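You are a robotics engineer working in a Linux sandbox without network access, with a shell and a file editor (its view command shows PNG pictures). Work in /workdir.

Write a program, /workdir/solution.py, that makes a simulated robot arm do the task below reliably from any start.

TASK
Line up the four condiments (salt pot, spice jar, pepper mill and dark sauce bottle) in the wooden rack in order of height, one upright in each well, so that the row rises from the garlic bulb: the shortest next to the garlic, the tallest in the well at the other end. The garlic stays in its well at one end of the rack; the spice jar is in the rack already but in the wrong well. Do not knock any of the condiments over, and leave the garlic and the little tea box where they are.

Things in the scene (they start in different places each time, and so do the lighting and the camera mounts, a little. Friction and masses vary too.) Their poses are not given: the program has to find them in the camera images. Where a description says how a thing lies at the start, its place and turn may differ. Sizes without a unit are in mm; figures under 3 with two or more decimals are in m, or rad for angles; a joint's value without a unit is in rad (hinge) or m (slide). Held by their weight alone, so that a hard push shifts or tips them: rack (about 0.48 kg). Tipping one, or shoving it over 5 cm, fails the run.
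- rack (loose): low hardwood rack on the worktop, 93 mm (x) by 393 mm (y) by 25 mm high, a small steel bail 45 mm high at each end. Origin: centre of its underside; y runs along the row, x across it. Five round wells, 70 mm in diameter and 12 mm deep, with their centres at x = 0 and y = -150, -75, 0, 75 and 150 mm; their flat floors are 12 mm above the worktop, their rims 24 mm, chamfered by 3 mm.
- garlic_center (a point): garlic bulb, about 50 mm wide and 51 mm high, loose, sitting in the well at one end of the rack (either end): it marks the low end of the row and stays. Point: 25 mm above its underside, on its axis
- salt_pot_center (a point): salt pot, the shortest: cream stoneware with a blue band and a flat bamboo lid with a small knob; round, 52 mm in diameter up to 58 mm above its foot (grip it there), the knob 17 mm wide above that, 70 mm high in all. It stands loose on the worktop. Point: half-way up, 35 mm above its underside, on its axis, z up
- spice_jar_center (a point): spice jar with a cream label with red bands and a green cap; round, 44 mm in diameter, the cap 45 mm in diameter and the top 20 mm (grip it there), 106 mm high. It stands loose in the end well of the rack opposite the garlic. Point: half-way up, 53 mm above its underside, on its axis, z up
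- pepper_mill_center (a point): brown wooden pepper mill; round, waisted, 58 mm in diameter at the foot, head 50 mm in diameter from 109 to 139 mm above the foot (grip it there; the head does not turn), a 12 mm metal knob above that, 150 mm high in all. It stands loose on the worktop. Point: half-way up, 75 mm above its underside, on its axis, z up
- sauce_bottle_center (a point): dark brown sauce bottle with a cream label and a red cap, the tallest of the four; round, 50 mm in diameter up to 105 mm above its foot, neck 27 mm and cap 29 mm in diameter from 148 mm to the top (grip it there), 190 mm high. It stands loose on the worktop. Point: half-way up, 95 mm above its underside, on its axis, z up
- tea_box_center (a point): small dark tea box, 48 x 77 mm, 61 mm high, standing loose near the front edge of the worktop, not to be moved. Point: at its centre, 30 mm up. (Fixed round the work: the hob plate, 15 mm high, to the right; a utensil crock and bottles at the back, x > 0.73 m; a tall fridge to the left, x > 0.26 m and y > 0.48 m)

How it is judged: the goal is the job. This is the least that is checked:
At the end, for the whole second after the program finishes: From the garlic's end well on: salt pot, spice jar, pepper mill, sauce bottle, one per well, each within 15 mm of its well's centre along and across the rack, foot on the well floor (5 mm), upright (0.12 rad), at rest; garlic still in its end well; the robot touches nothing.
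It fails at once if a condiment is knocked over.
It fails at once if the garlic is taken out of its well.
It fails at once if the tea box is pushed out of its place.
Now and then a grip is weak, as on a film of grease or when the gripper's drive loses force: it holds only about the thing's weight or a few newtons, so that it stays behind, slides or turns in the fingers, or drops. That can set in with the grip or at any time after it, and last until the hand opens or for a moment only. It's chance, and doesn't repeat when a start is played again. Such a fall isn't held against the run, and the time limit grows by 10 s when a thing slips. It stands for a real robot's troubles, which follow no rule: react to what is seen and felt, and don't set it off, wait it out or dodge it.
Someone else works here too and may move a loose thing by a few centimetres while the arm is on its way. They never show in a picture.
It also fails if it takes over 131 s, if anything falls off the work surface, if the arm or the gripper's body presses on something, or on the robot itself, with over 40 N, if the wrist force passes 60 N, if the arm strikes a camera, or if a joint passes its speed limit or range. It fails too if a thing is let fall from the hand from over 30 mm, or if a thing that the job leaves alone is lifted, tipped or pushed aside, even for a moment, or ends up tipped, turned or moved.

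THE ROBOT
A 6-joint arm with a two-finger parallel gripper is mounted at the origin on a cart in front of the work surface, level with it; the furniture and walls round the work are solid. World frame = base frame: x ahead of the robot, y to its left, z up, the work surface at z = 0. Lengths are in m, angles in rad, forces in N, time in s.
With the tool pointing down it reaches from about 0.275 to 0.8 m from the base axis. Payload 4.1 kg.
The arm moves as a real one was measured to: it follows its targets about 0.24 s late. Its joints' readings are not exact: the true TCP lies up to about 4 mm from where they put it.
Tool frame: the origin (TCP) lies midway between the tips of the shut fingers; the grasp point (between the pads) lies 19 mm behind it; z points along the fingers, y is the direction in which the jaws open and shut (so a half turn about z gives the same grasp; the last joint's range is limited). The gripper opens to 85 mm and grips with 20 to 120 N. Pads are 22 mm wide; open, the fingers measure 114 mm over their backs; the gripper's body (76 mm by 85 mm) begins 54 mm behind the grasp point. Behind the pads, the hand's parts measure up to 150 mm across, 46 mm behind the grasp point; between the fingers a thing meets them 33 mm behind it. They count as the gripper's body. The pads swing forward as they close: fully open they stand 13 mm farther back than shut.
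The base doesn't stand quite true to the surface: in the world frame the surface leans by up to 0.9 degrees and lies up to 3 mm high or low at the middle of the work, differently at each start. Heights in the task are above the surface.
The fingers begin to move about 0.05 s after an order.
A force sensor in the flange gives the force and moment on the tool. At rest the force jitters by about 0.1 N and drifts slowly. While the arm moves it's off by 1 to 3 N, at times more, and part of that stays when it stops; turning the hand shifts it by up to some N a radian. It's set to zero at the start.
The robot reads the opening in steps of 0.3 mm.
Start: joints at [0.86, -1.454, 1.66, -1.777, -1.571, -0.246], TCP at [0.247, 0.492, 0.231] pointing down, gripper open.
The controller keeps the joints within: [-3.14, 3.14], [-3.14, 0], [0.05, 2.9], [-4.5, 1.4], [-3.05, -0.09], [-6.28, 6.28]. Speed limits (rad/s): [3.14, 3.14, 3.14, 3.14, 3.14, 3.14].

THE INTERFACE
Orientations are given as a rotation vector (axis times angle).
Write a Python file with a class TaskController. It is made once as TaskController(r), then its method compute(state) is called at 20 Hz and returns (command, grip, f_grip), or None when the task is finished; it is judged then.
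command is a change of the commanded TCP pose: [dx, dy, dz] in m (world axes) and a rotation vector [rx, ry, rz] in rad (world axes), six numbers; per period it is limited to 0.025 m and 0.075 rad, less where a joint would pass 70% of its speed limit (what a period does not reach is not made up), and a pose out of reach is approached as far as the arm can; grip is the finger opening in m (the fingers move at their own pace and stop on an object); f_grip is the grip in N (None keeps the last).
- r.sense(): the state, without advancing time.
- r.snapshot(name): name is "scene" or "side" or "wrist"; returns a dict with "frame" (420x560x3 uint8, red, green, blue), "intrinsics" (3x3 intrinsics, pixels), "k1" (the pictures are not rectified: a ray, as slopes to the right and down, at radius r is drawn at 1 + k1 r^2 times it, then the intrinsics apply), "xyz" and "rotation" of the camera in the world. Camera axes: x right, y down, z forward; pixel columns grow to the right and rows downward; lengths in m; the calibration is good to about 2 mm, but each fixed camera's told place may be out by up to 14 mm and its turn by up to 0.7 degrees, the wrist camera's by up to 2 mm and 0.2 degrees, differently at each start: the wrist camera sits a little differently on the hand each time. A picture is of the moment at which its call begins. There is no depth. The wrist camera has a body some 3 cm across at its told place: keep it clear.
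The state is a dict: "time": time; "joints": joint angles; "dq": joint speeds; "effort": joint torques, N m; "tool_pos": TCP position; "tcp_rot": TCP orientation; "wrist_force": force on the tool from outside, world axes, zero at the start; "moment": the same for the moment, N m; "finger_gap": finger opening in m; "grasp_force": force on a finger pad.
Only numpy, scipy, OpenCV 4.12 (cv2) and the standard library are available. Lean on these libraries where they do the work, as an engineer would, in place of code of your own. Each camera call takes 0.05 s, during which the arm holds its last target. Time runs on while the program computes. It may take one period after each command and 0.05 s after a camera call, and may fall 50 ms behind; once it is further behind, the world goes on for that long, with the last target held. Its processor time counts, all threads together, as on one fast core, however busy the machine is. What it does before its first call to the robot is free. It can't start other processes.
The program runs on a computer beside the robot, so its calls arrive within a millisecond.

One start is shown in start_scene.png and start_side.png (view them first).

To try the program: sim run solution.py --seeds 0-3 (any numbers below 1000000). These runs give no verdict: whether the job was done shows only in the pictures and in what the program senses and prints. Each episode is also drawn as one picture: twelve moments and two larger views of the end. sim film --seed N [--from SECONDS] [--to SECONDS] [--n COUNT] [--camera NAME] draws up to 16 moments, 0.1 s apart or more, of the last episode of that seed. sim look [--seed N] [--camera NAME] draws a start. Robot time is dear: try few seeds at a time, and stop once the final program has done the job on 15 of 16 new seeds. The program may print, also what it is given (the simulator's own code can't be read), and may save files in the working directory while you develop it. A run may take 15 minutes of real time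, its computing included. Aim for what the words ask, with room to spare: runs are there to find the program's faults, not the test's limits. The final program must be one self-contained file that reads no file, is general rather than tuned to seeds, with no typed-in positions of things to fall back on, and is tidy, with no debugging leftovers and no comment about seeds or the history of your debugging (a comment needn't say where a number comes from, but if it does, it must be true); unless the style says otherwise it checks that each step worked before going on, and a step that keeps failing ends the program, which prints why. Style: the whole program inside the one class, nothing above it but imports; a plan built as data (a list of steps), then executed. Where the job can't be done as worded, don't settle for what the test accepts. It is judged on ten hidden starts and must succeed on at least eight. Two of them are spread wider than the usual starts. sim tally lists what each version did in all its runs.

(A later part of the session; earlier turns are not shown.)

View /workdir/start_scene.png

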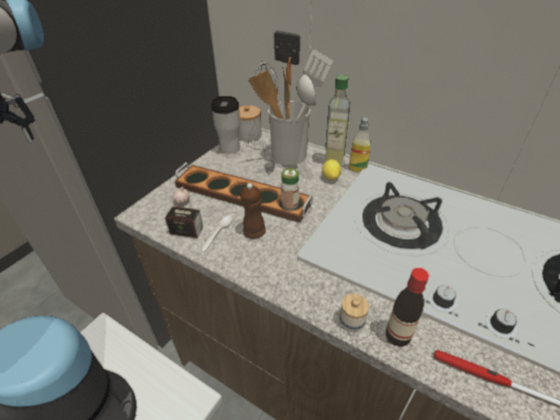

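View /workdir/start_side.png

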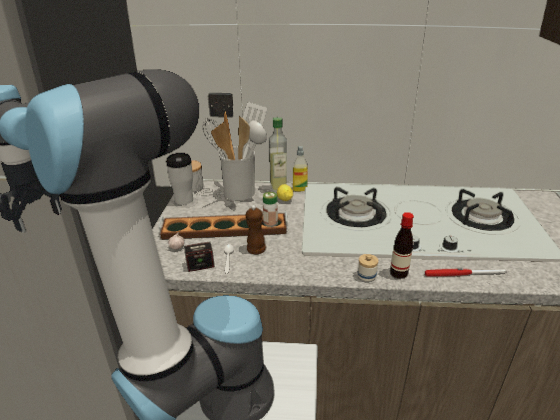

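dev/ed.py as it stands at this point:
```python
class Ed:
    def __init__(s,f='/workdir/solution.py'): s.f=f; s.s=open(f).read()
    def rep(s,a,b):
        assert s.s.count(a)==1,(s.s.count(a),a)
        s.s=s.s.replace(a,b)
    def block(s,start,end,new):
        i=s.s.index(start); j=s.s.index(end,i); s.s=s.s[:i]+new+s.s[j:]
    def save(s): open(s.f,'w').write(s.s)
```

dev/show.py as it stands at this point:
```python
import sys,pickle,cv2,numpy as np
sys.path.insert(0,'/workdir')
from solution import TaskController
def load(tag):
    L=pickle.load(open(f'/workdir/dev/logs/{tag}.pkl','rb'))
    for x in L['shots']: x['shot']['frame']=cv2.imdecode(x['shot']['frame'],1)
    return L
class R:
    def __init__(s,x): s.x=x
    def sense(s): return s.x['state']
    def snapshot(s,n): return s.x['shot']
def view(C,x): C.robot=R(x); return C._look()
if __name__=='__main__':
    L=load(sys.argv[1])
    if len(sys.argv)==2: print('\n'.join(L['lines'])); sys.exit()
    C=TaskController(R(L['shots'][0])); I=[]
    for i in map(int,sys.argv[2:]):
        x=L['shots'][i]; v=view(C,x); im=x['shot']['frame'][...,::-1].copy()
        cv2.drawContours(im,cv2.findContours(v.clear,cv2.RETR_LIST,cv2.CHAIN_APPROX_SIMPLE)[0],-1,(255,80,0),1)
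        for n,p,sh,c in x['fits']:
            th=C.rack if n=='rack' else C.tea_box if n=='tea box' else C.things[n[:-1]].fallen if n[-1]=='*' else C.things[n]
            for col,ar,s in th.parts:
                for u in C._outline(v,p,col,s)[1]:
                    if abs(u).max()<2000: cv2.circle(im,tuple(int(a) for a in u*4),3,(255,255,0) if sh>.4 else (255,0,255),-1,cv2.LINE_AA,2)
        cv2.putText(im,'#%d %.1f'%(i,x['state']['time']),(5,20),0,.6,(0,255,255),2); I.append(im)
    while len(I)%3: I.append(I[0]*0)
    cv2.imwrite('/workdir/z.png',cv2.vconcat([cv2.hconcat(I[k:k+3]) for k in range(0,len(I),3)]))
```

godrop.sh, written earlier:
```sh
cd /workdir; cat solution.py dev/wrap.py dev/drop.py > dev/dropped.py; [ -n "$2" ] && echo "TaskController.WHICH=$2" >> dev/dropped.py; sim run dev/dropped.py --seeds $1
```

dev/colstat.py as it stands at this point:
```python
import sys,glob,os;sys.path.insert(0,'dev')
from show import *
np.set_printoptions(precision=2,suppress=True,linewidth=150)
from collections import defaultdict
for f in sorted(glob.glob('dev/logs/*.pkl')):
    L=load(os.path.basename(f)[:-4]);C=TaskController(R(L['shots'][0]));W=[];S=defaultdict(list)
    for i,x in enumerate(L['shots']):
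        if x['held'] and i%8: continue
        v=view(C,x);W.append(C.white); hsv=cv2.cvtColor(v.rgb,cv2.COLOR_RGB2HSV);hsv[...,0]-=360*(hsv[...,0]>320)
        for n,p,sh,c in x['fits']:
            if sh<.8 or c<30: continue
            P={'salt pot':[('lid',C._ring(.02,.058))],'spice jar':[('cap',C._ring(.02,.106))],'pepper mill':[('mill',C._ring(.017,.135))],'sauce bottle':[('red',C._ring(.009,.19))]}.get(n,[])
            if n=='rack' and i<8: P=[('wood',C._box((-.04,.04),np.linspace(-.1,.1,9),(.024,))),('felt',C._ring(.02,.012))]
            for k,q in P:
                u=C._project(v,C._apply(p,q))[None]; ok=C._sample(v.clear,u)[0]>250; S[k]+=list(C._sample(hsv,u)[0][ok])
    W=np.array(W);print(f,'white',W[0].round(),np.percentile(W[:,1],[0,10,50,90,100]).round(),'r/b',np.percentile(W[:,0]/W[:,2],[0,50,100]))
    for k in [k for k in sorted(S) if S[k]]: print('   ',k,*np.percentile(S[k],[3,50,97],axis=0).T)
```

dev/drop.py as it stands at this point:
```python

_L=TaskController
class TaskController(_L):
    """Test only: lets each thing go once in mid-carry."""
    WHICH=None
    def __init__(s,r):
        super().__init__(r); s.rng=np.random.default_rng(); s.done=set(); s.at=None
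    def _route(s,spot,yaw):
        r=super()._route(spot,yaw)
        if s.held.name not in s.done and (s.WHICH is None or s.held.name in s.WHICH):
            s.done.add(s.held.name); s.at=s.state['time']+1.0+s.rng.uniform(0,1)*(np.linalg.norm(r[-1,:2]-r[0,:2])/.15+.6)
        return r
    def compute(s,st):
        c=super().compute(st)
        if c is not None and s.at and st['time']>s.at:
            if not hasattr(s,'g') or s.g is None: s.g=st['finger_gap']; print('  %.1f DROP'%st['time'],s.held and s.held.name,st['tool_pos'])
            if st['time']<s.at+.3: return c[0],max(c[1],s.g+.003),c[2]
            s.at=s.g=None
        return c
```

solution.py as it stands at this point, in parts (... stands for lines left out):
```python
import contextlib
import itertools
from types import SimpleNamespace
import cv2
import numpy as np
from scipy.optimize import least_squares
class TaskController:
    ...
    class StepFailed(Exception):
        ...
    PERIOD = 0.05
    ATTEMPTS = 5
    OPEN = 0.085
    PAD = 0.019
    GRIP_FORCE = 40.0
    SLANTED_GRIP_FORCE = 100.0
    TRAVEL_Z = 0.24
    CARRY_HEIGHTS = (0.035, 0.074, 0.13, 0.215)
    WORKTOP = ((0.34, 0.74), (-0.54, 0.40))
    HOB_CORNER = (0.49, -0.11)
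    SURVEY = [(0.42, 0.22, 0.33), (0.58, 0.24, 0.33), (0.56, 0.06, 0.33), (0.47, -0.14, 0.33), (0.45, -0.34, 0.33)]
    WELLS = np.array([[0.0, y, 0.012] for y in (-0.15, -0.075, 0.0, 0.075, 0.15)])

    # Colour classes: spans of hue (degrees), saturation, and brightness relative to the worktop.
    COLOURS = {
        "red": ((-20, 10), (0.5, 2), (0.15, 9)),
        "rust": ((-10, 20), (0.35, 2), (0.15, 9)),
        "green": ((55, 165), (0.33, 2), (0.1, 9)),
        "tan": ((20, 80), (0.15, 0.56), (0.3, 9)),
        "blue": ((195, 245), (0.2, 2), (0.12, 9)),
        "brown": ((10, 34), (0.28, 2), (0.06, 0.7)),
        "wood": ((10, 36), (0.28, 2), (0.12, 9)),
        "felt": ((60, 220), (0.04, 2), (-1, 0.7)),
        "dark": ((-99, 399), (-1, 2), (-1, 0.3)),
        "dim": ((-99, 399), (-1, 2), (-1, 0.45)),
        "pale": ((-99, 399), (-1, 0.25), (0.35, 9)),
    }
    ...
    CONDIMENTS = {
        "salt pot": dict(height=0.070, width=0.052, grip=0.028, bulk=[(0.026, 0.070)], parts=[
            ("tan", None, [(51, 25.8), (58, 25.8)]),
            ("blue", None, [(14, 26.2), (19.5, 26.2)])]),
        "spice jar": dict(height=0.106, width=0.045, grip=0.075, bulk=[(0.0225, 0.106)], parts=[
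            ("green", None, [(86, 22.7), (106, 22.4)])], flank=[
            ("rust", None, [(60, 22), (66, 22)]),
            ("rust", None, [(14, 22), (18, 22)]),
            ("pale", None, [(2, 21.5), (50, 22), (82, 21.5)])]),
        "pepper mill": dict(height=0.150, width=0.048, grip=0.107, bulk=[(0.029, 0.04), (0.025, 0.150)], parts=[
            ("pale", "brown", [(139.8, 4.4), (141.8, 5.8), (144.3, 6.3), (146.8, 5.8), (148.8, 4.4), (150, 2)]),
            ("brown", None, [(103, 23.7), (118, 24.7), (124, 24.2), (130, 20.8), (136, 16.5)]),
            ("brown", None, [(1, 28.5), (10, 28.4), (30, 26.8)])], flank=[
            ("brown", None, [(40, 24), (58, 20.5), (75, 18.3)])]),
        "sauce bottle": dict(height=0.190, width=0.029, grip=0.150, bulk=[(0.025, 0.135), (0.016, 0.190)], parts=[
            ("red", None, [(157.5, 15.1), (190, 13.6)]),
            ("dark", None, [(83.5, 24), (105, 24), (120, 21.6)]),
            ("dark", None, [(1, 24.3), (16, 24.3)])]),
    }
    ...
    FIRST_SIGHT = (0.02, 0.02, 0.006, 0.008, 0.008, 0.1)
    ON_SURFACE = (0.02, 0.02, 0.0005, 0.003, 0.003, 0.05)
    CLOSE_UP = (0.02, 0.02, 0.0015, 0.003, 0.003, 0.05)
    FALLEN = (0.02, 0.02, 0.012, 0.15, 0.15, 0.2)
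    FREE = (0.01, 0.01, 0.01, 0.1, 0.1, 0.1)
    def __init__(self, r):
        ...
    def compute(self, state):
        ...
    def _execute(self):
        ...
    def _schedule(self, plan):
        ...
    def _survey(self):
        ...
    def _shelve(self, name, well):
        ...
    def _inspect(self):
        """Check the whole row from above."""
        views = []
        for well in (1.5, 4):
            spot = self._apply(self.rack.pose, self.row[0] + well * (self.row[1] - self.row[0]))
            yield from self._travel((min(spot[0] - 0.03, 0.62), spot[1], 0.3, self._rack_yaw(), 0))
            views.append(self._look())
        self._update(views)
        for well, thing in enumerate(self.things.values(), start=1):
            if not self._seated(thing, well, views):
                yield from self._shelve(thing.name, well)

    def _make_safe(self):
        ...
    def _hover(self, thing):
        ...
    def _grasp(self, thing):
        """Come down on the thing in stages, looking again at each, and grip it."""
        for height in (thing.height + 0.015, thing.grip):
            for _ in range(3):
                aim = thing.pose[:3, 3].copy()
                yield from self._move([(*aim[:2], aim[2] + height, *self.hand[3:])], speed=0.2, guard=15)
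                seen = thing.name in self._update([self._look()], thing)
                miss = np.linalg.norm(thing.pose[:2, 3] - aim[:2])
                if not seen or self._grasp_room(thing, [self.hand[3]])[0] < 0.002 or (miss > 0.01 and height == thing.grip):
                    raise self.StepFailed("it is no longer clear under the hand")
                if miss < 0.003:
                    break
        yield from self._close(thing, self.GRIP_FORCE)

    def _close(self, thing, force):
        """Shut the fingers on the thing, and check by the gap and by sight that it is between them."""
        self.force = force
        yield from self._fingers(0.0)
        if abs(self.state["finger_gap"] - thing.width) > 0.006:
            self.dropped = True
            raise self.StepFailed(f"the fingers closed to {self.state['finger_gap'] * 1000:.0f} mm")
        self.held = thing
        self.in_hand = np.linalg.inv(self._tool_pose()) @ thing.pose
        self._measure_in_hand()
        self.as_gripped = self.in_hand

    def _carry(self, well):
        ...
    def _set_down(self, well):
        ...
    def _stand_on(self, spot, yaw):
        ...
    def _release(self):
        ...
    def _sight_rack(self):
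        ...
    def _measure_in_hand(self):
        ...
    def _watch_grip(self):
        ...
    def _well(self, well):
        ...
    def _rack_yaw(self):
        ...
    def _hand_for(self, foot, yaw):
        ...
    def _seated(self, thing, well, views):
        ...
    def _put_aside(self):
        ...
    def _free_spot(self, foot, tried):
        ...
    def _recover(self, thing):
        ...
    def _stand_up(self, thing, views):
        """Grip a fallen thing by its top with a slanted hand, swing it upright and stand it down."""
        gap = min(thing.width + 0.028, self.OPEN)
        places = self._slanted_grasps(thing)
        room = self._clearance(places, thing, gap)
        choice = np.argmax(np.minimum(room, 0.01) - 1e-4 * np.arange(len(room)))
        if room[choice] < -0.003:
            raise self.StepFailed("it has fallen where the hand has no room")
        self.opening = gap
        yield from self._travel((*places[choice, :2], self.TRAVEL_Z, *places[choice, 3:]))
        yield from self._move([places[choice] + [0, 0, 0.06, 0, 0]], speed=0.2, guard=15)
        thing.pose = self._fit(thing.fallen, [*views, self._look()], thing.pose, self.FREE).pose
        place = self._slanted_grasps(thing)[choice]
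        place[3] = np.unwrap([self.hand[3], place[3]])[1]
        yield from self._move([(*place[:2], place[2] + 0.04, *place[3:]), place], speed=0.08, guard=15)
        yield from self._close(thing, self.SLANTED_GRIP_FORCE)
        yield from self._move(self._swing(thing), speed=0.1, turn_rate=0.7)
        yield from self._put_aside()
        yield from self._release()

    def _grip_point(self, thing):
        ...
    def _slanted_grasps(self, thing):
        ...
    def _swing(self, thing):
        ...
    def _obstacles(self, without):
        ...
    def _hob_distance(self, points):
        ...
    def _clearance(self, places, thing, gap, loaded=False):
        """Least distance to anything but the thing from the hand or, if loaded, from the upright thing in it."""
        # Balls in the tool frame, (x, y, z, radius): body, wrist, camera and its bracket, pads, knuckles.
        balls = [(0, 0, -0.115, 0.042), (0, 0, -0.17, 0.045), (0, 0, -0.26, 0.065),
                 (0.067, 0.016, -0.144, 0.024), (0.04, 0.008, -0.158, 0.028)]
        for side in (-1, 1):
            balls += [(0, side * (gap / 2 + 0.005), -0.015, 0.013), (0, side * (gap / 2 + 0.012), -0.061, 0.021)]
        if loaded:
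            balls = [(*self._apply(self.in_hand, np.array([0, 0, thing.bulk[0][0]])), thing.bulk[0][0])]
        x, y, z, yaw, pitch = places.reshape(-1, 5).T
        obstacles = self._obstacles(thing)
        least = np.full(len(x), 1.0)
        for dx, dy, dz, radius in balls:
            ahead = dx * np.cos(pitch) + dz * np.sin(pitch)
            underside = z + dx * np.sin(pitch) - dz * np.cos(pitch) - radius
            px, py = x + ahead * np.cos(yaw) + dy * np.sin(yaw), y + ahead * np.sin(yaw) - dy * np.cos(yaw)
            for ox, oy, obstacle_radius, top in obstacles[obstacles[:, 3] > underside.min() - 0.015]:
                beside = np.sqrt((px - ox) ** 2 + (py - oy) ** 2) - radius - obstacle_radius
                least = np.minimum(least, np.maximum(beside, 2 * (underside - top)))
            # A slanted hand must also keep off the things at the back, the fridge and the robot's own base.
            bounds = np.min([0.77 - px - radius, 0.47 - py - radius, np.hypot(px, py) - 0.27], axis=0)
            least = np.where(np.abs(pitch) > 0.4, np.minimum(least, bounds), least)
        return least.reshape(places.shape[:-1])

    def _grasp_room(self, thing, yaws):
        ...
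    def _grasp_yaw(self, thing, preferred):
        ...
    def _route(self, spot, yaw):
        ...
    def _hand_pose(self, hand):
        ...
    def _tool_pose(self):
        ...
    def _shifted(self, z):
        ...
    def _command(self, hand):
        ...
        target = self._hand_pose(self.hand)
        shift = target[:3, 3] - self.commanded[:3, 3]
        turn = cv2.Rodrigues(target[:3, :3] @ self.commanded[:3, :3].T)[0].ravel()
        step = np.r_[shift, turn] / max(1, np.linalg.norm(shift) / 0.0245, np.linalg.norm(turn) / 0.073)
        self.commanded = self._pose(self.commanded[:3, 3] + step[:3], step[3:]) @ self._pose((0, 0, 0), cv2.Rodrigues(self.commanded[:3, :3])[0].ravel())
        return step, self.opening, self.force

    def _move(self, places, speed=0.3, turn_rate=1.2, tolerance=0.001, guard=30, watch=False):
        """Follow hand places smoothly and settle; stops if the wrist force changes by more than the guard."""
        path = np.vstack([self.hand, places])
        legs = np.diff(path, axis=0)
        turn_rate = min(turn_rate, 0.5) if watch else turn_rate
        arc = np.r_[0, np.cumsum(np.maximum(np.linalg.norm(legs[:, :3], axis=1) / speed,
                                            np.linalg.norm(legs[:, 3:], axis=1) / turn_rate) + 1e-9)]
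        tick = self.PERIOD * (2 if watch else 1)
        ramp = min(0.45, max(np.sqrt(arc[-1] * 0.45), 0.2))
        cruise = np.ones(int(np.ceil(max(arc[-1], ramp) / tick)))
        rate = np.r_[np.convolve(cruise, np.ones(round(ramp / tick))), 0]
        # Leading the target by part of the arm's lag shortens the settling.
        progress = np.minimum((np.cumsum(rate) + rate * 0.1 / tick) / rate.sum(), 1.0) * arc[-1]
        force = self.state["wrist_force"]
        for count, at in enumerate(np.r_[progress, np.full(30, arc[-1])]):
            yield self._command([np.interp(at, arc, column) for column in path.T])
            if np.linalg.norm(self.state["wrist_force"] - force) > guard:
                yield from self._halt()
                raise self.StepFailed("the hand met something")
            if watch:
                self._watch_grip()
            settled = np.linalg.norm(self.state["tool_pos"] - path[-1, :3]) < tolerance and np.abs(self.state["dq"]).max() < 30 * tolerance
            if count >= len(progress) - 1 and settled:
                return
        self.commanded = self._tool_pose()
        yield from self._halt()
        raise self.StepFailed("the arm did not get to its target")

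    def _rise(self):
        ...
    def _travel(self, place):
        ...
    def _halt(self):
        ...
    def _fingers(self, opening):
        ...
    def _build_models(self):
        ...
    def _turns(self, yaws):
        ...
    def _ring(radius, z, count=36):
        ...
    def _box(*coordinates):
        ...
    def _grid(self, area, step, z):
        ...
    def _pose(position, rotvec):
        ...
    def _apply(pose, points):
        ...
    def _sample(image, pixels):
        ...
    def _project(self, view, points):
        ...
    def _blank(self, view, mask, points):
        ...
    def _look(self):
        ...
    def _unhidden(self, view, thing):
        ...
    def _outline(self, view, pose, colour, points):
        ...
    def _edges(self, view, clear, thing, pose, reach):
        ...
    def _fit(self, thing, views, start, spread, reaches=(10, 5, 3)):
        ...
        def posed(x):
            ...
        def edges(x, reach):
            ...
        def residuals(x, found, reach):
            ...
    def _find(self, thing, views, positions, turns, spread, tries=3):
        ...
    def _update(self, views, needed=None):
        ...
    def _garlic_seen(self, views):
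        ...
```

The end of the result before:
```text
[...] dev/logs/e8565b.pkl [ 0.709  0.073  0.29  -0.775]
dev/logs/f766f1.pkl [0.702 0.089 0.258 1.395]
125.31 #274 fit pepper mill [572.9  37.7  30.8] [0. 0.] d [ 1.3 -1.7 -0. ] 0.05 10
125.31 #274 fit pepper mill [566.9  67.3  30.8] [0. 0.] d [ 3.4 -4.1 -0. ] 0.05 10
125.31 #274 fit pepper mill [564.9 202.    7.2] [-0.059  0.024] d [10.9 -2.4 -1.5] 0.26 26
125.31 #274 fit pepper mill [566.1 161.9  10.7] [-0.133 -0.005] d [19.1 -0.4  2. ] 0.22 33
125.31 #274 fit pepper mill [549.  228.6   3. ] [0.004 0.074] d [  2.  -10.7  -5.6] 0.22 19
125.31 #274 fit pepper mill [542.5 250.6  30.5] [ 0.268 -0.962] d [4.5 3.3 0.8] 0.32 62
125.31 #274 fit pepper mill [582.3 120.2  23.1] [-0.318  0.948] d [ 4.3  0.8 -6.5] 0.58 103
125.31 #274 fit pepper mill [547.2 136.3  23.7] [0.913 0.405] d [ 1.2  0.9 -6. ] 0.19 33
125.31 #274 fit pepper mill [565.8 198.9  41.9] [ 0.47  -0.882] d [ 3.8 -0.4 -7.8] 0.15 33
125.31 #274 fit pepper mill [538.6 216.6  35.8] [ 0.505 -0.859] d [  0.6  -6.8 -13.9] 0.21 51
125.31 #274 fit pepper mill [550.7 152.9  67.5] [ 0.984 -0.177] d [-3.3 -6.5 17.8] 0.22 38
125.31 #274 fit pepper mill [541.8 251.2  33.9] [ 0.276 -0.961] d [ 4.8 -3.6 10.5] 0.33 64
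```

```bash
cd /workdir; sim film --seed 20 --from 37.9 --to 38.0 --n 1 --camera wrist; sim film --seed 20 --from 37.9 --to 38.0 --n 1 --camera scene; python3 - <<'E'
import cv2,glob,pickle,numpy as np
from scipy.spatial.transform import Rotation as R
F=sorted(glob.glob('pics/part_*_20.png'))[-2:];I=[cv2.imread(f) for f in F];print([i.shape for i in I]);cv2.imwrite('z.png',cv2.vconcat(I))
np.set_printoptions(precision=3,suppress=True,linewidth=160)
L=pickle.load(open('dev/logs/682c7c.pkl','rb'))
for a,b in((35.2,35.65),(37.7,38.1)):
  T=[st for st,h,n in L['ticks'] if a<st['time']<b]
  for st in T: print(round(st['time'],2),st['wrist_force']-T[0]['wrist_force'],st['moment']-T[0]['moment'],st['joints'],(st['effort']-T[0]['effort']).round(1))
E
```

View /workdir/z.png

```text
picture: /workdir/pics/part_3_20.png
picture: /workdir/pics/part_4_20.png
[(450, 1200, 3), (450, 1200, 3)]
35.25 [0. 0. 0.] [0. 0. 0.] [ 0.351 -0.85   1.367 -1.778 -2.483 -1.187] [0. 0. 0. 0. 0. 0.]
35.3 [0.359 0.769 0.098] [ 0.013  0.012 -0.003] [ 0.351 -0.849  1.368 -1.779 -2.482 -1.187] [-0.  -0.1  0.1  0.1  0.   0. ]
35.35 [ 0.164  0.858 -0.095] [ 0.013  0.013 -0.005] [ 0.351 -0.849  1.368 -1.781 -2.482 -1.187] [ 0.   0.   0.1  0.1  0.1 -0. ]
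35.4 [ 0.239  0.681 -0.182] [ 0.013  0.029 -0.001] [ 0.351 -0.848  1.369 -1.782 -2.482 -1.187] [ 0.  -0.   0.1  0.1 -0.1  0.1]
35.45 [-0.667  0.991  5.497] [-1.209  0.006 -0.216] [ 0.351 -0.847  1.369 -1.784 -2.483 -1.187] [-0.4  3.1  1.7  0.1  1.1 -0. ]
35.5 [-1.295  1.53  10.062] [-2.068  0.024 -0.338] [ 0.351 -0.847  1.369 -1.785 -2.484 -1.187] [-0.6  6.5  3.5  0.2  1.7 -0. ]
35.55 [-1.874  1.366 10.976] [-2.316  0.01  -0.373] [ 0.351 -0.846  1.37  -1.786 -2.484 -1.187] [-0.6  6.6  3.6  0.4  2.  -0. ]
35.6 [-0.661  1.379  8.003] [-1.714 -0.114 -0.161] [ 0.351 -0.847  1.37  -1.786 -2.484 -1.187] [-0.5  5.4  3.   0.4  1.5 -0.2]
37.72 [0. 0. 0.] [0. 0. 0.] [ 0.327 -0.903  1.021 -1.274 -2.39  -1.025] [0. 0. 0. 0. 0. 0.]
37.77 [-0.38   0.012  0.834] [-0.01  -0.072  0.029] [ 0.319 -0.881  0.971 -1.222 -2.361 -0.984] [-0.1 -1.1  0.9  0.   0.  -0.1]
37.82 [1.401 0.206 0.225] [-0.055 -0.155  0.046] [ 0.31  -0.858  0.916 -1.168 -2.329 -0.94 ] [ 1.2 -3.7  3.8 -0.1 -0.1 -0.2]
37.87 [ 0.784  0.936 -0.566] [-0.086 -0.201  0.05 ] [ 0.299 -0.833  0.86  -1.115 -2.295 -0.896] [ 2.  -5.4  5.  -0.1 -0.1 -0.3]
37.92 [-19.688   2.274   3.738] [-0.479  2.603 -2.99 ] [ 0.289 -0.808  0.804 -1.063 -2.26  -0.854] [-3.6 -4.6  2.2 -3.8 -2.5 -0.2]
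37.97 [-40.097   8.971   5.234] [ 0.459  5.436 -5.83 ] [ 0.279 -0.785  0.749 -1.012 -2.222 -0.813] [-11.8  -0.6   1.   -7.3  -5.1  -0.3]
38.02 [5.807 1.334 2.331] [-0.221 -0.699  0.367] [ 0.268 -0.761  0.695 -0.97  -2.189 -0.773] [ 3.2 -8.1  8.5  0.6  0.4 -0.4]
38.07 [1.994 0.956 0.812] [-0.298 -0.487  0.147] [ 0.256 -0.739  0.645 -0.934 -2.157 -0.736] [  8.7 -12.4  14.   -0.1  -0.2  -0.9]
```

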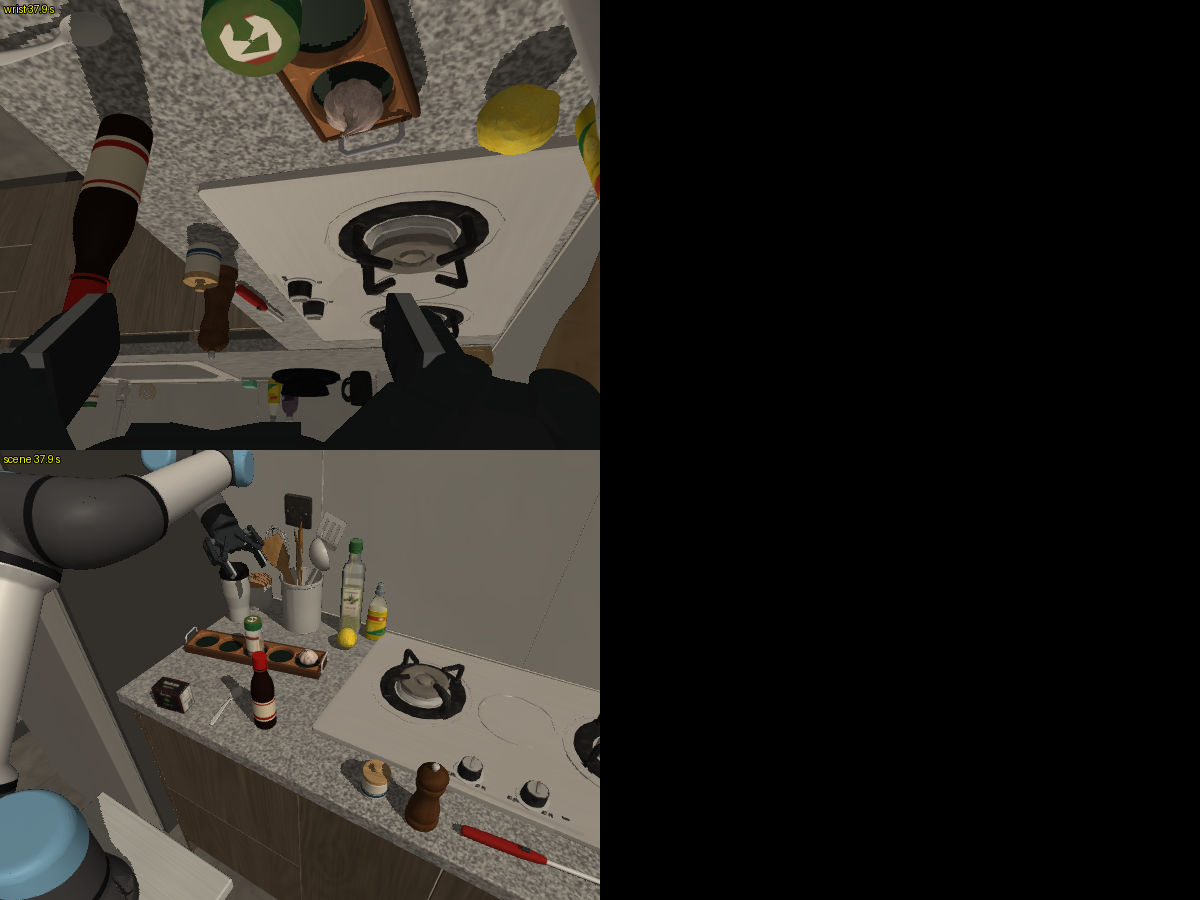

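```bash
cd /workdir; python3 - <<'E'
import sys;sys.path.insert(0,'dev')
from ed import Ed
e=Ed();rep=e.rep;block=e.block
block("    def _rise","    def _halt",'''    def _drawn_forward(self, place):
        """The place, drawn far enough forward for the raised hand to turn clear of the utensils at the back."""
        reach = 0.17 if abs(place[4]) > 0.4 else 0.095
        return np.r_[min(place[0], self.BACK - reach), place[1:]]

    def _rise(self):
        """Go straight up until above whatever stands near, then on to the travel height."""
        x, y, z, *turn = self.hand
        tops = [thing.pose[2, 3] + thing.height for thing in self.things.values()
                if thing.pose is not None and np.linalg.norm(thing.pose[:2, 3] - (x, y)) < 0.12]
        clear = max(z, min(max([0.16, *tops]) + 0.015, self.TRAVEL_Z))
        path = [(x, y, clear, *turn)] + [self._drawn_forward((x, y, max(clear, height), *turn)) for height in (0.2, self.TRAVEL_Z)]
        if np.linalg.norm(path[-1] - self.hand) > 0.001:
            if x - path[-1][0] > 0.005:
                yield from self._move(path[:1], speed=0.35, tolerance=0.008)
            yield from self._move(path, speed=0.35, tolerance=0.015)

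    def _travel(self, place):
        """Move the empty hand at or above the travel height, upright except at the two ends."""
        yield from self._rise()
        place = self._drawn_forward(place)
        path = [np.r_[end[:4], 0] for end in (self.hand, place) if abs(end[4]) > 0.4]
        yield from self._move([*path, place], speed=0.38, tolerance=0.002)

''')
rep("    HOB_CORNER =","    BACK, LEFT = 0.73, 0.48\n    HOB_CORNER =")
rep("bounds = np.min([0.77 - px - radius, 0.47 - py - radius, np.hypot(px, py) - 0.27], axis=0)",
    "back = self.BACK + 0.04 * (underside + 2 * radius < 0.2)\n            bounds = np.min([back - px - radius, self.LEFT - py - radius, np.hypot(px, py) - 0.27], axis=0)")
rep('''                yield from self._move([(*aim[:2], aim[2] + height, *self.hand[3:])], speed=0.2, guard=15)
''','''                path = [(*aim[:2], z, *self.hand[3:]) for z in (max(aim[2] + height, min(self.hand[2], 0.19)), aim[2] + height)]
                yield from self._move(path, speed=0.2, guard=15)
''')
rep('''        yield from self._move([places[choice] + [0, 0, 0.06, 0, 0]], speed=0.2, guard=15)
''','''        path = [(*places[choice, :2], z, *places[choice, 3:]) for z in (0.21, places[choice, 2] + 0.06)]
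        yield from self._move(path, speed=0.2, guard=15)
''')
rep("guard=30, watch","guard=22, watch")
rep("(min(spot[0] - 0.03, 0.62), spot[1], 0.3,","(spot[0] - 0.03, spot[1], 0.3,")
e.save()
import pickle,numpy as np,glob
np.set_printoptions(precision=3,suppress=True,linewidth=160)
from collections import defaultdict
D=defaultdict(list)
for f in sorted(glob.glob('dev/logs/*.pkl')):
    T=pickle.load(open(f,'rb'))['ticks']
    for i in range(1,len(T)):
        if T[i][2] and not T[i-1][2]:
            m=max(t[0]['wrist_force'][2] for t in T[i-10:i+3]);D[T[i][2]].append(round(m))
            if m>24 and len(D['x'])<2: D['x'].append(f); print(f,[(round(t[0]['finger_gap']*1e3,1),round(t[0]['grasp_force']),round(t[0]['wrist_force'][2])) for t in T[i-10:i+3]])
print(dict(D))
E
```

```text
dev/logs/08b077.pkl [(85.0, 0, 1), (85.0, 0, 1), (85.0, 0, 1), (85.0, 0, 1), (79.5, 0, 1), (72.8, 0, 1), (65.8, 0, 1), (58.5, 0, 1), (51.3, 37, 25), (51.0, 41, 6), (51.0, 41, 6), (51.0, 41, 6), (51.0, 42, -2)]
dev/logs/2247c2.pkl [(85.0, 0, 0), (85.0, 0, 1), (85.0, 0, 0), (85.0, 0, 0), (79.5, 0, 1), (72.8, 0, 0), (65.8, 0, 1), (58.5, 0, 0), (51.3, 38, 25), (51.0, 41, 4), (51.0, 41, 4), (51.0, 41, 4), (51.0, 42, -1)]
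{'spice jar': [8, 11, 9, 13, 14, 10, 14, 6, 12, 14, 6, 11, 11, 12, 14, 13, 13, 10, 13, 13, 14, 12, 14, 14, 18, 11, 11, 11, 6, 11, 13], 'pepper mill': [9, 8, 7, 9, 10, 10, 8, 7, 6, 9, 5, 7, 8, 9, 7, 6, 8, 10, 10, 7, 9, 6, 5, 11, 9, 8, 5, 7, 9, 9, 9], 'salt pot': [25, 25, 28, 27, 30, 9, 27, 23, 29, 29, 27, 24, 24, 29, 29, 24, 23, 27, 25, 24, 29, 25, 28, 25, 30, 32, 27, 26], 'x': ['dev/logs/08b077.pkl', 'dev/logs/2247c2.pkl'], 'sauce bottle': [8, 7, 6, 9, 10, 12, 10, 9, 9, 11, 9, 6, 10, 10, 6, 10, 9, 8, 11, 7, 8, 7, 8, 9, 9]}
```

```bash
cd /workdir; python3 - <<'E'
import sys;sys.path.insert(0,'dev')
from ed import Ed
e=Ed();rep=e.rep;block=e.block
rep('''        yield from self._fingers(0.0)
''','''        for margin in (0.012, 0.012, 0.01, 0.008, 0.006, 0.004, 0.002, 0, -0.002, -0.004):
            self.opening = thing.width + margin
            yield self._command(self.hand)
        yield from self._fingers(0.0)
''')
e.save()
e=Ed('dev/drop.py')
e.rep("if st['time']<s.at+.3: return c[0],max(c[1],s.g+.003),c[2]","if st['time']<s.at+.5: return c[0],max(c[1],s.g+.003),c[2]")
e.s+='''    def _watch_grip(s):
        if s.at and s.state['time']>s.at and s.held.name=='sauce bottle': s._look(); return
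        super()._watch_grip()
'''
e.save()
E
bash dev/godrop.sh 22-25 "['sauce bottle','spice jar']"
```

```text
seed 22: ran (103.51 s, 5.71 s of it while the program computed)
  peaks (forces smoothed over 0.04 s; joint_speed as a share of its limit): {'wrist_N': 15.59, 'joint_speed': 0.54}
  printed:
    log e6c9f1
      15.9 DROP spice jar [0.584 0.211 0.106]
    16.1 s: shelve spice jar 2, attempt 1: it slipped in the fingers
    16.4 s: while putting it aside: it is out of the fingers
    22.9 s: shelve spice jar 2, attempt 2: it has fallen where the hand has no room
      42.0 stand spice jar True hand +3.0 foot +2.9
      48.2 seated spice jar True [-2.   0.4  1.2] [-0.   -0.01] 0.98 44
      58.7 stand pepper mill True hand +3.7 foot +3.2
      60.0 seated pepper mill True [ 0.3 -0.1  4.3] [ 0.01 -0.01] 0.88 98
      73.2 stand salt pot True hand +2.1 foot +2.0
      74.6 seated salt pot True [-0.   0.2  2.2] [ 0.01 -0.  ] 0.84 81
      85.1 DROP sauce bottle [0.505 0.178 0.18 ]
    85.7 s: shelve sauce bottle 4, attempt 1: it slipped in the fingers
      87.1 stand sauce bottle True hand +3.4 foot +3.6
      97.6 stand sauce bottle True hand +3.3 foot +3.2
      99.1 seated sauce bottle True [0.1 0.9 3. ] [ 0.   -0.01] 0.89 86
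      102.0 seated salt pot True [ 0.5 -0.5  1.7] [-0.  0.] 0.95 36
      102.0 seated spice jar True [-1.7 -0.5  1.1] [0. 0.] 1.00 37
      102.0 seated pepper mill True [1.  0.4 2.8] [ 0.01 -0.01] 0.83 124
      102.0 seated sauce bottle True [1.3 2.2 1.3] [-0.   -0.01] 0.82 79
    The condiments stand in the rack in order of height.
seed 23: ran (92.57 s, 3.73 s of it while the program computed)
  peaks (forces smoothed over 0.04 s; joint_speed as a share of its limit): {'wrist_N': 15.07, 'joint_speed': 0.43}; upsets: ['salt_pot was moved 27 mm at 10.1 s']
  printed:
    log 56319c
      14.0 DROP spice jar [0.641 0.055 0.113]
    14.2 s: shelve spice jar 2, attempt 1: it slipped in the fingers
    14.5 s: while putting it aside: it is out of the fingers
      36.1 stand spice jar True hand +3.4 foot +3.3
      42.7 seated spice jar True [ 0.4 -1.9  2.7] [-0.  0.] 1.00 46
      54.0 stand salt pot True hand +1.7 foot +1.8
      55.3 seated salt pot True [0.6 0.3 2.2] [-0.02 -0.01] 0.88 84
      63.0 DROP sauce bottle [ 0.532 -0.021  0.187]
    63.5 s: shelve sauce bottle 4, attempt 1: it slipped in the fingers
      64.7 stand sauce bottle True hand +6.1 foot +5.0
      73.2 stand sauce bottle True hand +3.0 foot +2.9
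      74.7 seated sauce bottle True [-0.3 -0.4  4.3] [-0.01  0.02] 0.84 82
      86.9 stand pepper mill True hand +5.0 foot +5.4
      88.3 seated pepper mill True [0.3 0.2 5.8] [-0.03  0.01] 0.91 103
      91.1 seated salt pot True [-0.7  1.2  2.4] [-0. -0.] 1.00 38
      91.1 seated spice jar True [-0.1 -1.8  1. ] [-0.01 -0.01] 0.98 45
      91.1 seated pepper mill True [-2.2 -2.   3.6] [-0.01  0.02] 0.79 108
      91.1 seated sauce bottle True [ 0.6 -0.9  1.8] [-0.01  0.02] 0.82 62
    The condiments stand in the rack in order of height.
seed 24: ran (82.63 s, 7.03 s of it while the program computed)
  peaks (forces smoothed over 0.04 s; joint_speed as a share of its limit): {'wrist_N': 4.73, 'joint_speed': 0.42}
  printed:
    log 4d2d6c
      14.3 DROP spice jar [0.654 0.061 0.112]
    14.6 s: shelve spice jar 2, attempt 1: it slipped in the fingers
    14.8 s: while putting it aside: it is out of the fingers
    28.4 s: shelve spice jar 2, attempt 2: the fingers closed to 36 mm
    45.3 s: shelve spice jar 2, attempt 3: the fingers closed to 38 mm
    62.2 s: shelve spice jar 2, attempt 4: the fingers closed to 38 mm
    79.2 s: shelve spice jar 2, attempt 5: the fingers closed to 38 mm
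    Stopped: 'shelve spice jar 2' keeps failing.
seed 25: stopped at 16.66 s: the arm or the gripper's body pressed on something with over 40 N (gripper body on crock_c3) (16.66 s, 1.2 s of it while the program computed)
  peaks (forces smoothed over 0.04 s; joint_speed as a share of its limit): {'wrist_N': 42.86, 'joint_speed': 0.41}
  printed:
    log f8ed4f
      14.7 DROP spice jar [0.702 0.049 0.107]
    14.9 s: shelve spice jar 2, attempt 1: it slipped in the fingers
    15.2 s: while putting it aside: it is out of the fingers
seed 22 drawn, picture: /workdir/pics/film_39_22.png
seed 23 drawn, picture: /workdir/pics/film_39_23.png
seed 24 drawn, picture: /workdir/pics/film_39_24.png
seed 25 drawn, picture: /workdir/pics/film_39_25.png
4 run
```

```bash
cd /workdir; sim film --seed 25 --from 15.5 --to 16.66 --n 4 --camera scene; python3 dev/show.py 4d2d6c | awk '$1>19 && $1<46' | grep -E "jar\*?" | awk '$(NF-1)>0.4' | cut -c1-140; python3 - <<'E'
import pickle,numpy as np,cv2,glob
np.set_printoptions(precision=3,suppress=True,linewidth=160)
L=pickle.load(open('dev/logs/4d2d6c.pkl','rb'))
print([(i,round(x['state']['time'],1)) for i,x in enumerate(L['shots']) if x['state']['time']>15])
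for st,h,n in L['ticks'][::2]:
    if 26.8<st['time']<28.6: print(round(st['time'],2),h,st['wrist_force'].round(1),round(st['finger_gap'],4),round(st['grasp_force']))
L=pickle.load(open('dev/logs/e6c9f1.pkl','rb'))
print('\n'.join(l[:140] for l in L['lines'] if 'jar' in l and 20<float(l.split()[0])<30 and float(l.split()[-2])>.4))
E
sim film --seed 24 --from 26 --to 29 --n 4 --camera wrist; python3 -c "
import cv2,glob
cv2.imwrite('z0.png',cv2.vconcat([cv2.imread(sorted(glob.glob(f'pics/part_*_{s}.png'))[-1]) for s in (25,24)]))"
```

View /workdir/z0.png

```text
picture: /workdir/pics/part_5_25.png
19.40 #31 fit spice jar [648.4  86.8  62.4] [-0.184  0.983] d [ 7.5  3.8 18.1] 0.60 141
19.40 #31 fit spice jar [649.9  86.6  59.2] [-0.211  0.977] d [-15.   -4.4  34.9] 0.60 141
26.24 #32 fit spice jar [649.1  86.9  64. ] [-0.194  0.981] d [-0.8  0.3  4.9] 0.52 225
36.29 #35 fit spice jar [649.7  84.8  64. ] [-0.208  0.978] d [ 0.6 -2.1 -0. ] 0.56 34
36.29 #35 fit spice jar [649.5  84.6  64. ] [-0.206  0.978] d [ 0.4  1.7 -0. ] 0.56 34
36.29 #35 fit spice jar [649.4  85.8  60.9] [-0.194  0.978] d [ 8.2  2.9 16.6] 0.65 169
36.29 #35 fit spice jar [649.6  86.   60.4] [-0.204  0.976] d [-15.6  -4.9  36.1] 0.64 166
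43.22 #36 fit spice jar [649.7  85.8  63.2] [-0.201  0.978] d [0.3 0.  2.3] 0.60 277
[(29, 17.5), (30, 18.4), (31, 19.4), (32, 26.2), (33, 34.4), (34, 35.3), (35, 36.3), (36, 43.2), (37, 51.3), (38, 52.2), (39, 53.2), (40, 60.1), (41, 68.2), (42, 69.1), (43, 70.1), (44, 77.0)]
26.84 [ 0.634  0.166  0.071 -1.375  0.8  ] [ 3.4  1.4 -0.4] 0.073 0
26.94 [ 0.634  0.166  0.063 -1.375  0.8  ] [2.8 1.3 0.3] 0.073 0
27.04 [ 0.634  0.166  0.057 -1.375  0.8  ] [ 2.9  1.5 -0.3] 0.073 0
27.14 [ 0.634  0.166  0.053 -1.375  0.8  ] [ 2.8  1.6 -0.6] 0.073 0
27.24 [ 0.634  0.166  0.052 -1.375  0.8  ] [ 3.5  1.6 -0.1] 0.073 0
27.34 [ 0.634  0.166  0.052 -1.375  0.8  ] [ 2.7  1.3 -0.1] 0.073 0
27.44 [ 0.634  0.166  0.052 -1.375  0.8  ] [ 2.4  1.5 -0.5] 0.073 0
27.54 [ 0.634  0.166  0.052 -1.375  0.8  ] [ 2.8  1.1 -0.1] 0.073 0
27.64 [ 0.634  0.166  0.052 -1.375  0.8  ] [ 3.   1.1 -0. ] 0.073 0
27.74 [ 0.634  0.166  0.052 -1.375  0.8  ] [ 3.   1.2 -0.1] 0.0601 0
27.84 [ 0.634  0.166  0.052 -1.375  0.8  ] [2.8 1.2 0.1] 0.0531 0
27.94 [ 0.634  0.166  0.052 -1.375  0.8  ] [ 2.8  0.9 -0.1] 0.0492 0
28.04 [ 0.634  0.166  0.052 -1.375  0.8  ] [ 2.9  1.1 -0. ] 0.0451 0
28.14 [ 0.634  0.166  0.052 -1.375  0.8  ] [2.7 1.5 0.8] 0.0414 13
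28.24 [ 0.634  0.166  0.052 -1.375  0.8  ] [3.1 0.8 3.6] 0.0357 96
28.34 [ 0.634  0.166  0.052 -1.375  0.8  ] [3.1 1.  3.4] 0.0357 96
28.44 [ 0.634  0.166  0.052 -1.375  0.8  ] [3.3 0.9 3.3] 0.0357 96
28.54 [ 0.634  0.166  0.052 -1.375  0.8  ] [ 2.8  1.8 -0.4] 0.049 0
22.93 #35 fit spice jar [594.8 185.8  33.2] [ 0.228 -0.969] d [ 3.   1.3 -5.4] 0.44 112
22.93 #35 fit spice jar [613.2 109.7  46.2] [-0.247  0.969] d [-2.6 -2.8  7.6] 0.42 115
22.93 #35 fit spice jar [596.  185.2  23.8] [ 0.214 -0.975] d [-19.8   0.7   5.2] 0.45 111
28.07 #38 fit spice jar [596.3 188.9  23.8] [ 0.208 -0.976] d [0.3 3.7 0. ] 0.63 46
28.07 #38 fit spice jar [596.4 188.9  23.8] [ 0.208 -0.976] d [ 0.4 -0.3  0. ] 0.63 46
28.07 #38 fit spice jar [593.8 187.4  32.8] [ 0.24  -0.971] d [-2.2 -1.8 -5.9] 0.44 118
28.07 #38 fit spice jar [612.9 111.   43.3] [-0.248  0.969] d [1.  1.7 4.6] 0.47 139
28.07 #38 fit spice jar [592.3 191.5  55.9] [ 0.236 -0.943] d [  3.7 -14.4  10.4] 0.58 152
picture: /workdir/pics/part_6_24.png
```

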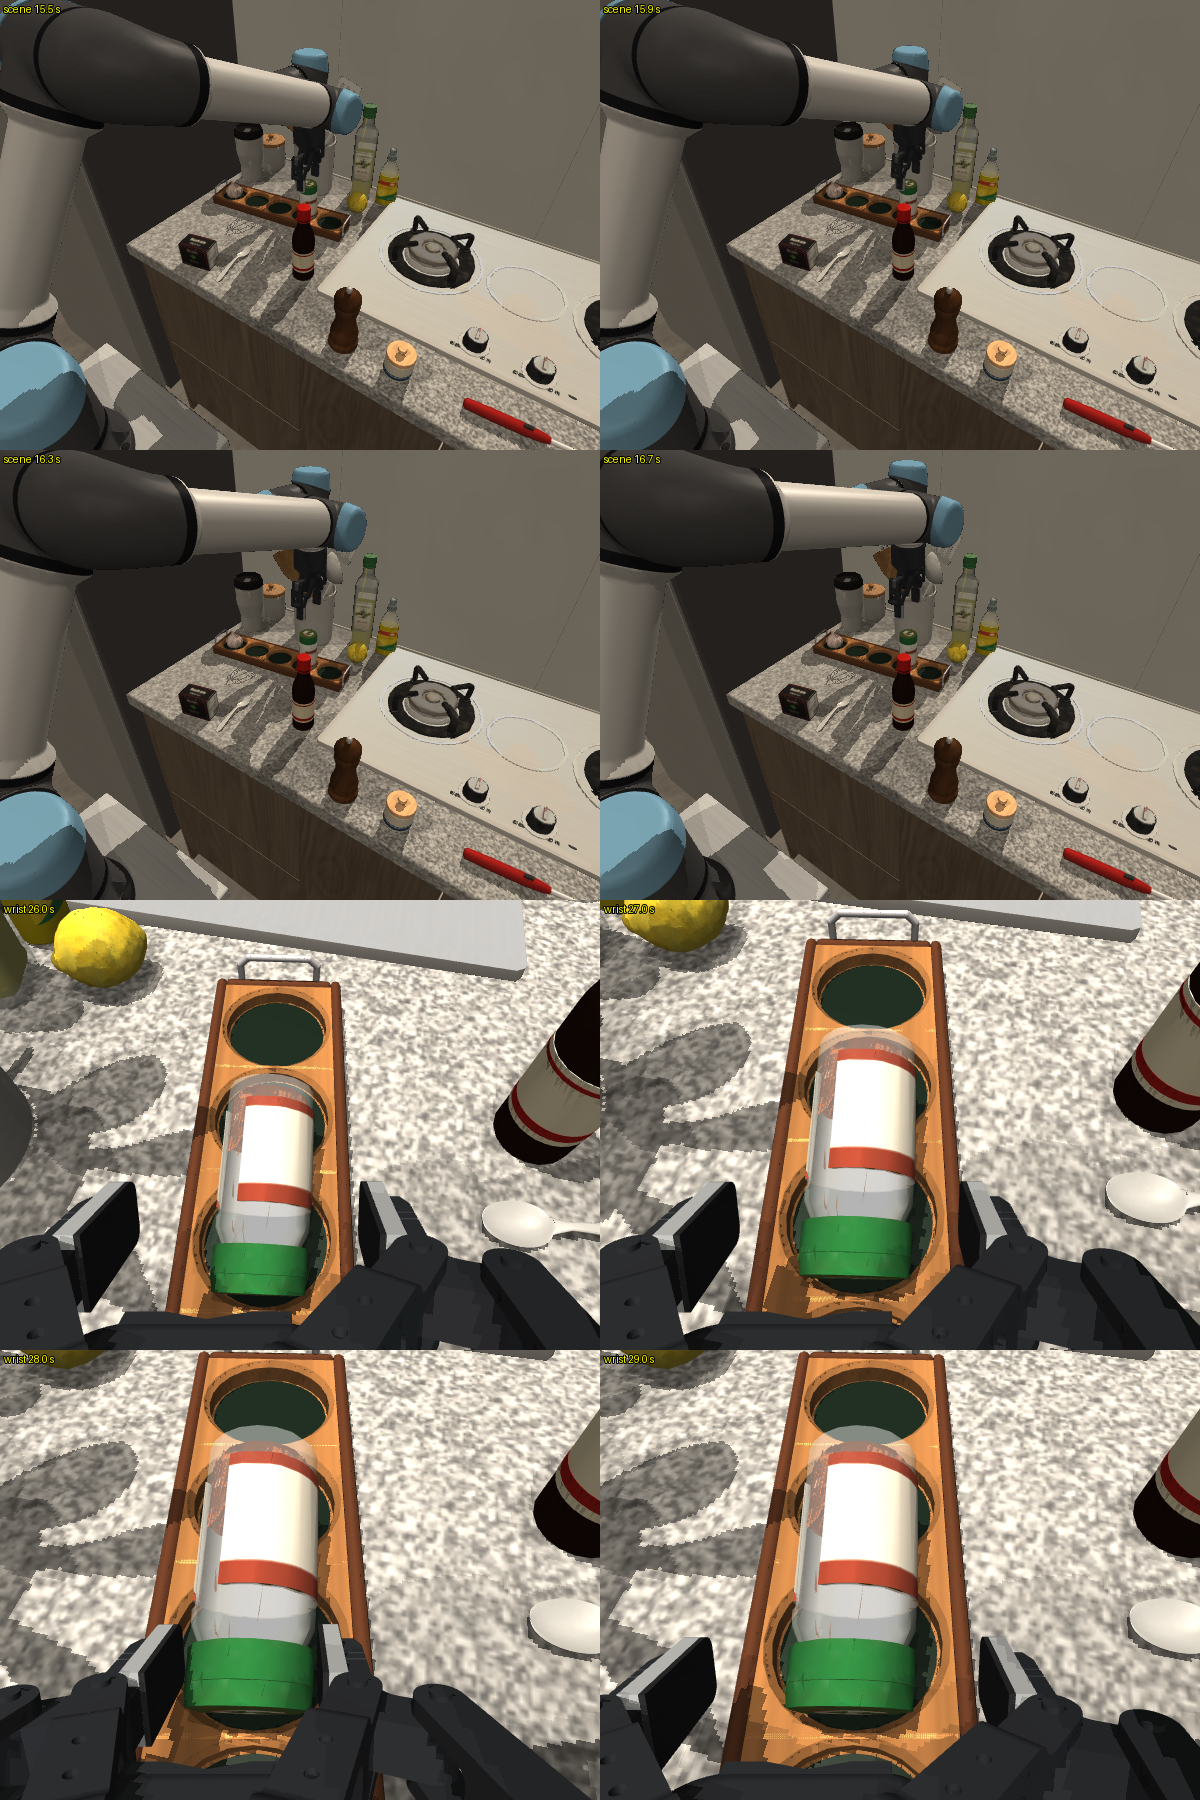

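```bash
cd /workdir; sed -e 's/for p,y in \[.*\]:/for p,y in [((.27,.33,.3),1.2),((.6,.2,.4),0),((.6,.05,.4),0),((.72,.12,.42),0),((.72,.2,.42),0),((.72,.04,.42),0)]:/' -e 's/print(e,.*$/pass/' -e 's#dev/d_%d#dev/crock_%d#' dev/p1.py > dev/p2.py; sim run dev/p2.py --seeds 25; python3 - <<'E'
import cv2,pickle,glob,numpy as np
from scipy.spatial.transform import Rotation as R
D=pickle.load(open(glob.glob('dev/crock_*.pkl')[0],'rb'))
I=[d['frame'][...,::-1] for n,d in D[3:9]]
cv2.imwrite('z.png',cv2.vconcat([cv2.hconcat(I[k:k+3]) for k in (0,3)]))
for f in sorted(glob.glob('dev/logs/*.pkl')):
    L=pickle.load(open(f,'rb'));F=[a for x in L['shots'][:5] for a in x['fits'] if a[0]=='rack'][:3];p=max(F,key=lambda a:a[2]*a[3])[1];print(p[:2,3].round(3),round(np.arctan2(p[1,0],p[0,0]),2),end='; ')
E
```

View /workdir/z.png

```text
seed 25: ran (10.9 s)
  peaks (forces smoothed over 0.04 s; joint_speed as a share of its limit): {'wrist_N': 1.48, 'joint_speed': 0.6}
seed 25 drawn, picture: /workdir/pics/film_40_25.png
1 run
[0.638 0.138] 0.42; [0.615 0.117] 0.02; [0.635 0.155] 0.2; [0.597 0.14 ] 0.09; [0.653 0.162] 0.21; [0.639 0.151] 0.01; [0.635 0.164] 0.08; [0.653 0.162] 0.21; [0.62  0.151] 0.12; [0.628 0.148] -0.01; [0.596 0.133] -0.04; [0.604 0.162] -0.03; [0.611 0.163] 0.34; [0.632 0.167] 0.04; [0.634 0.146] 0.06; [0.647 0.166] 0.38; [0.604 0.162] -0.03; [0.608 0.161] -0.04; [0.599 0.151] -0.03; [0.628 0.148] -0.01; [0.62  0.148] 0.13; [0.596 0.14 ] 0.09; [0.63  0.129] 0.14; [0.614 0.12 ] 0.28; [0.607 0.172] -0.01; [0.617 0.127] 0.24; [0.605 0.132] 0.34;
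```

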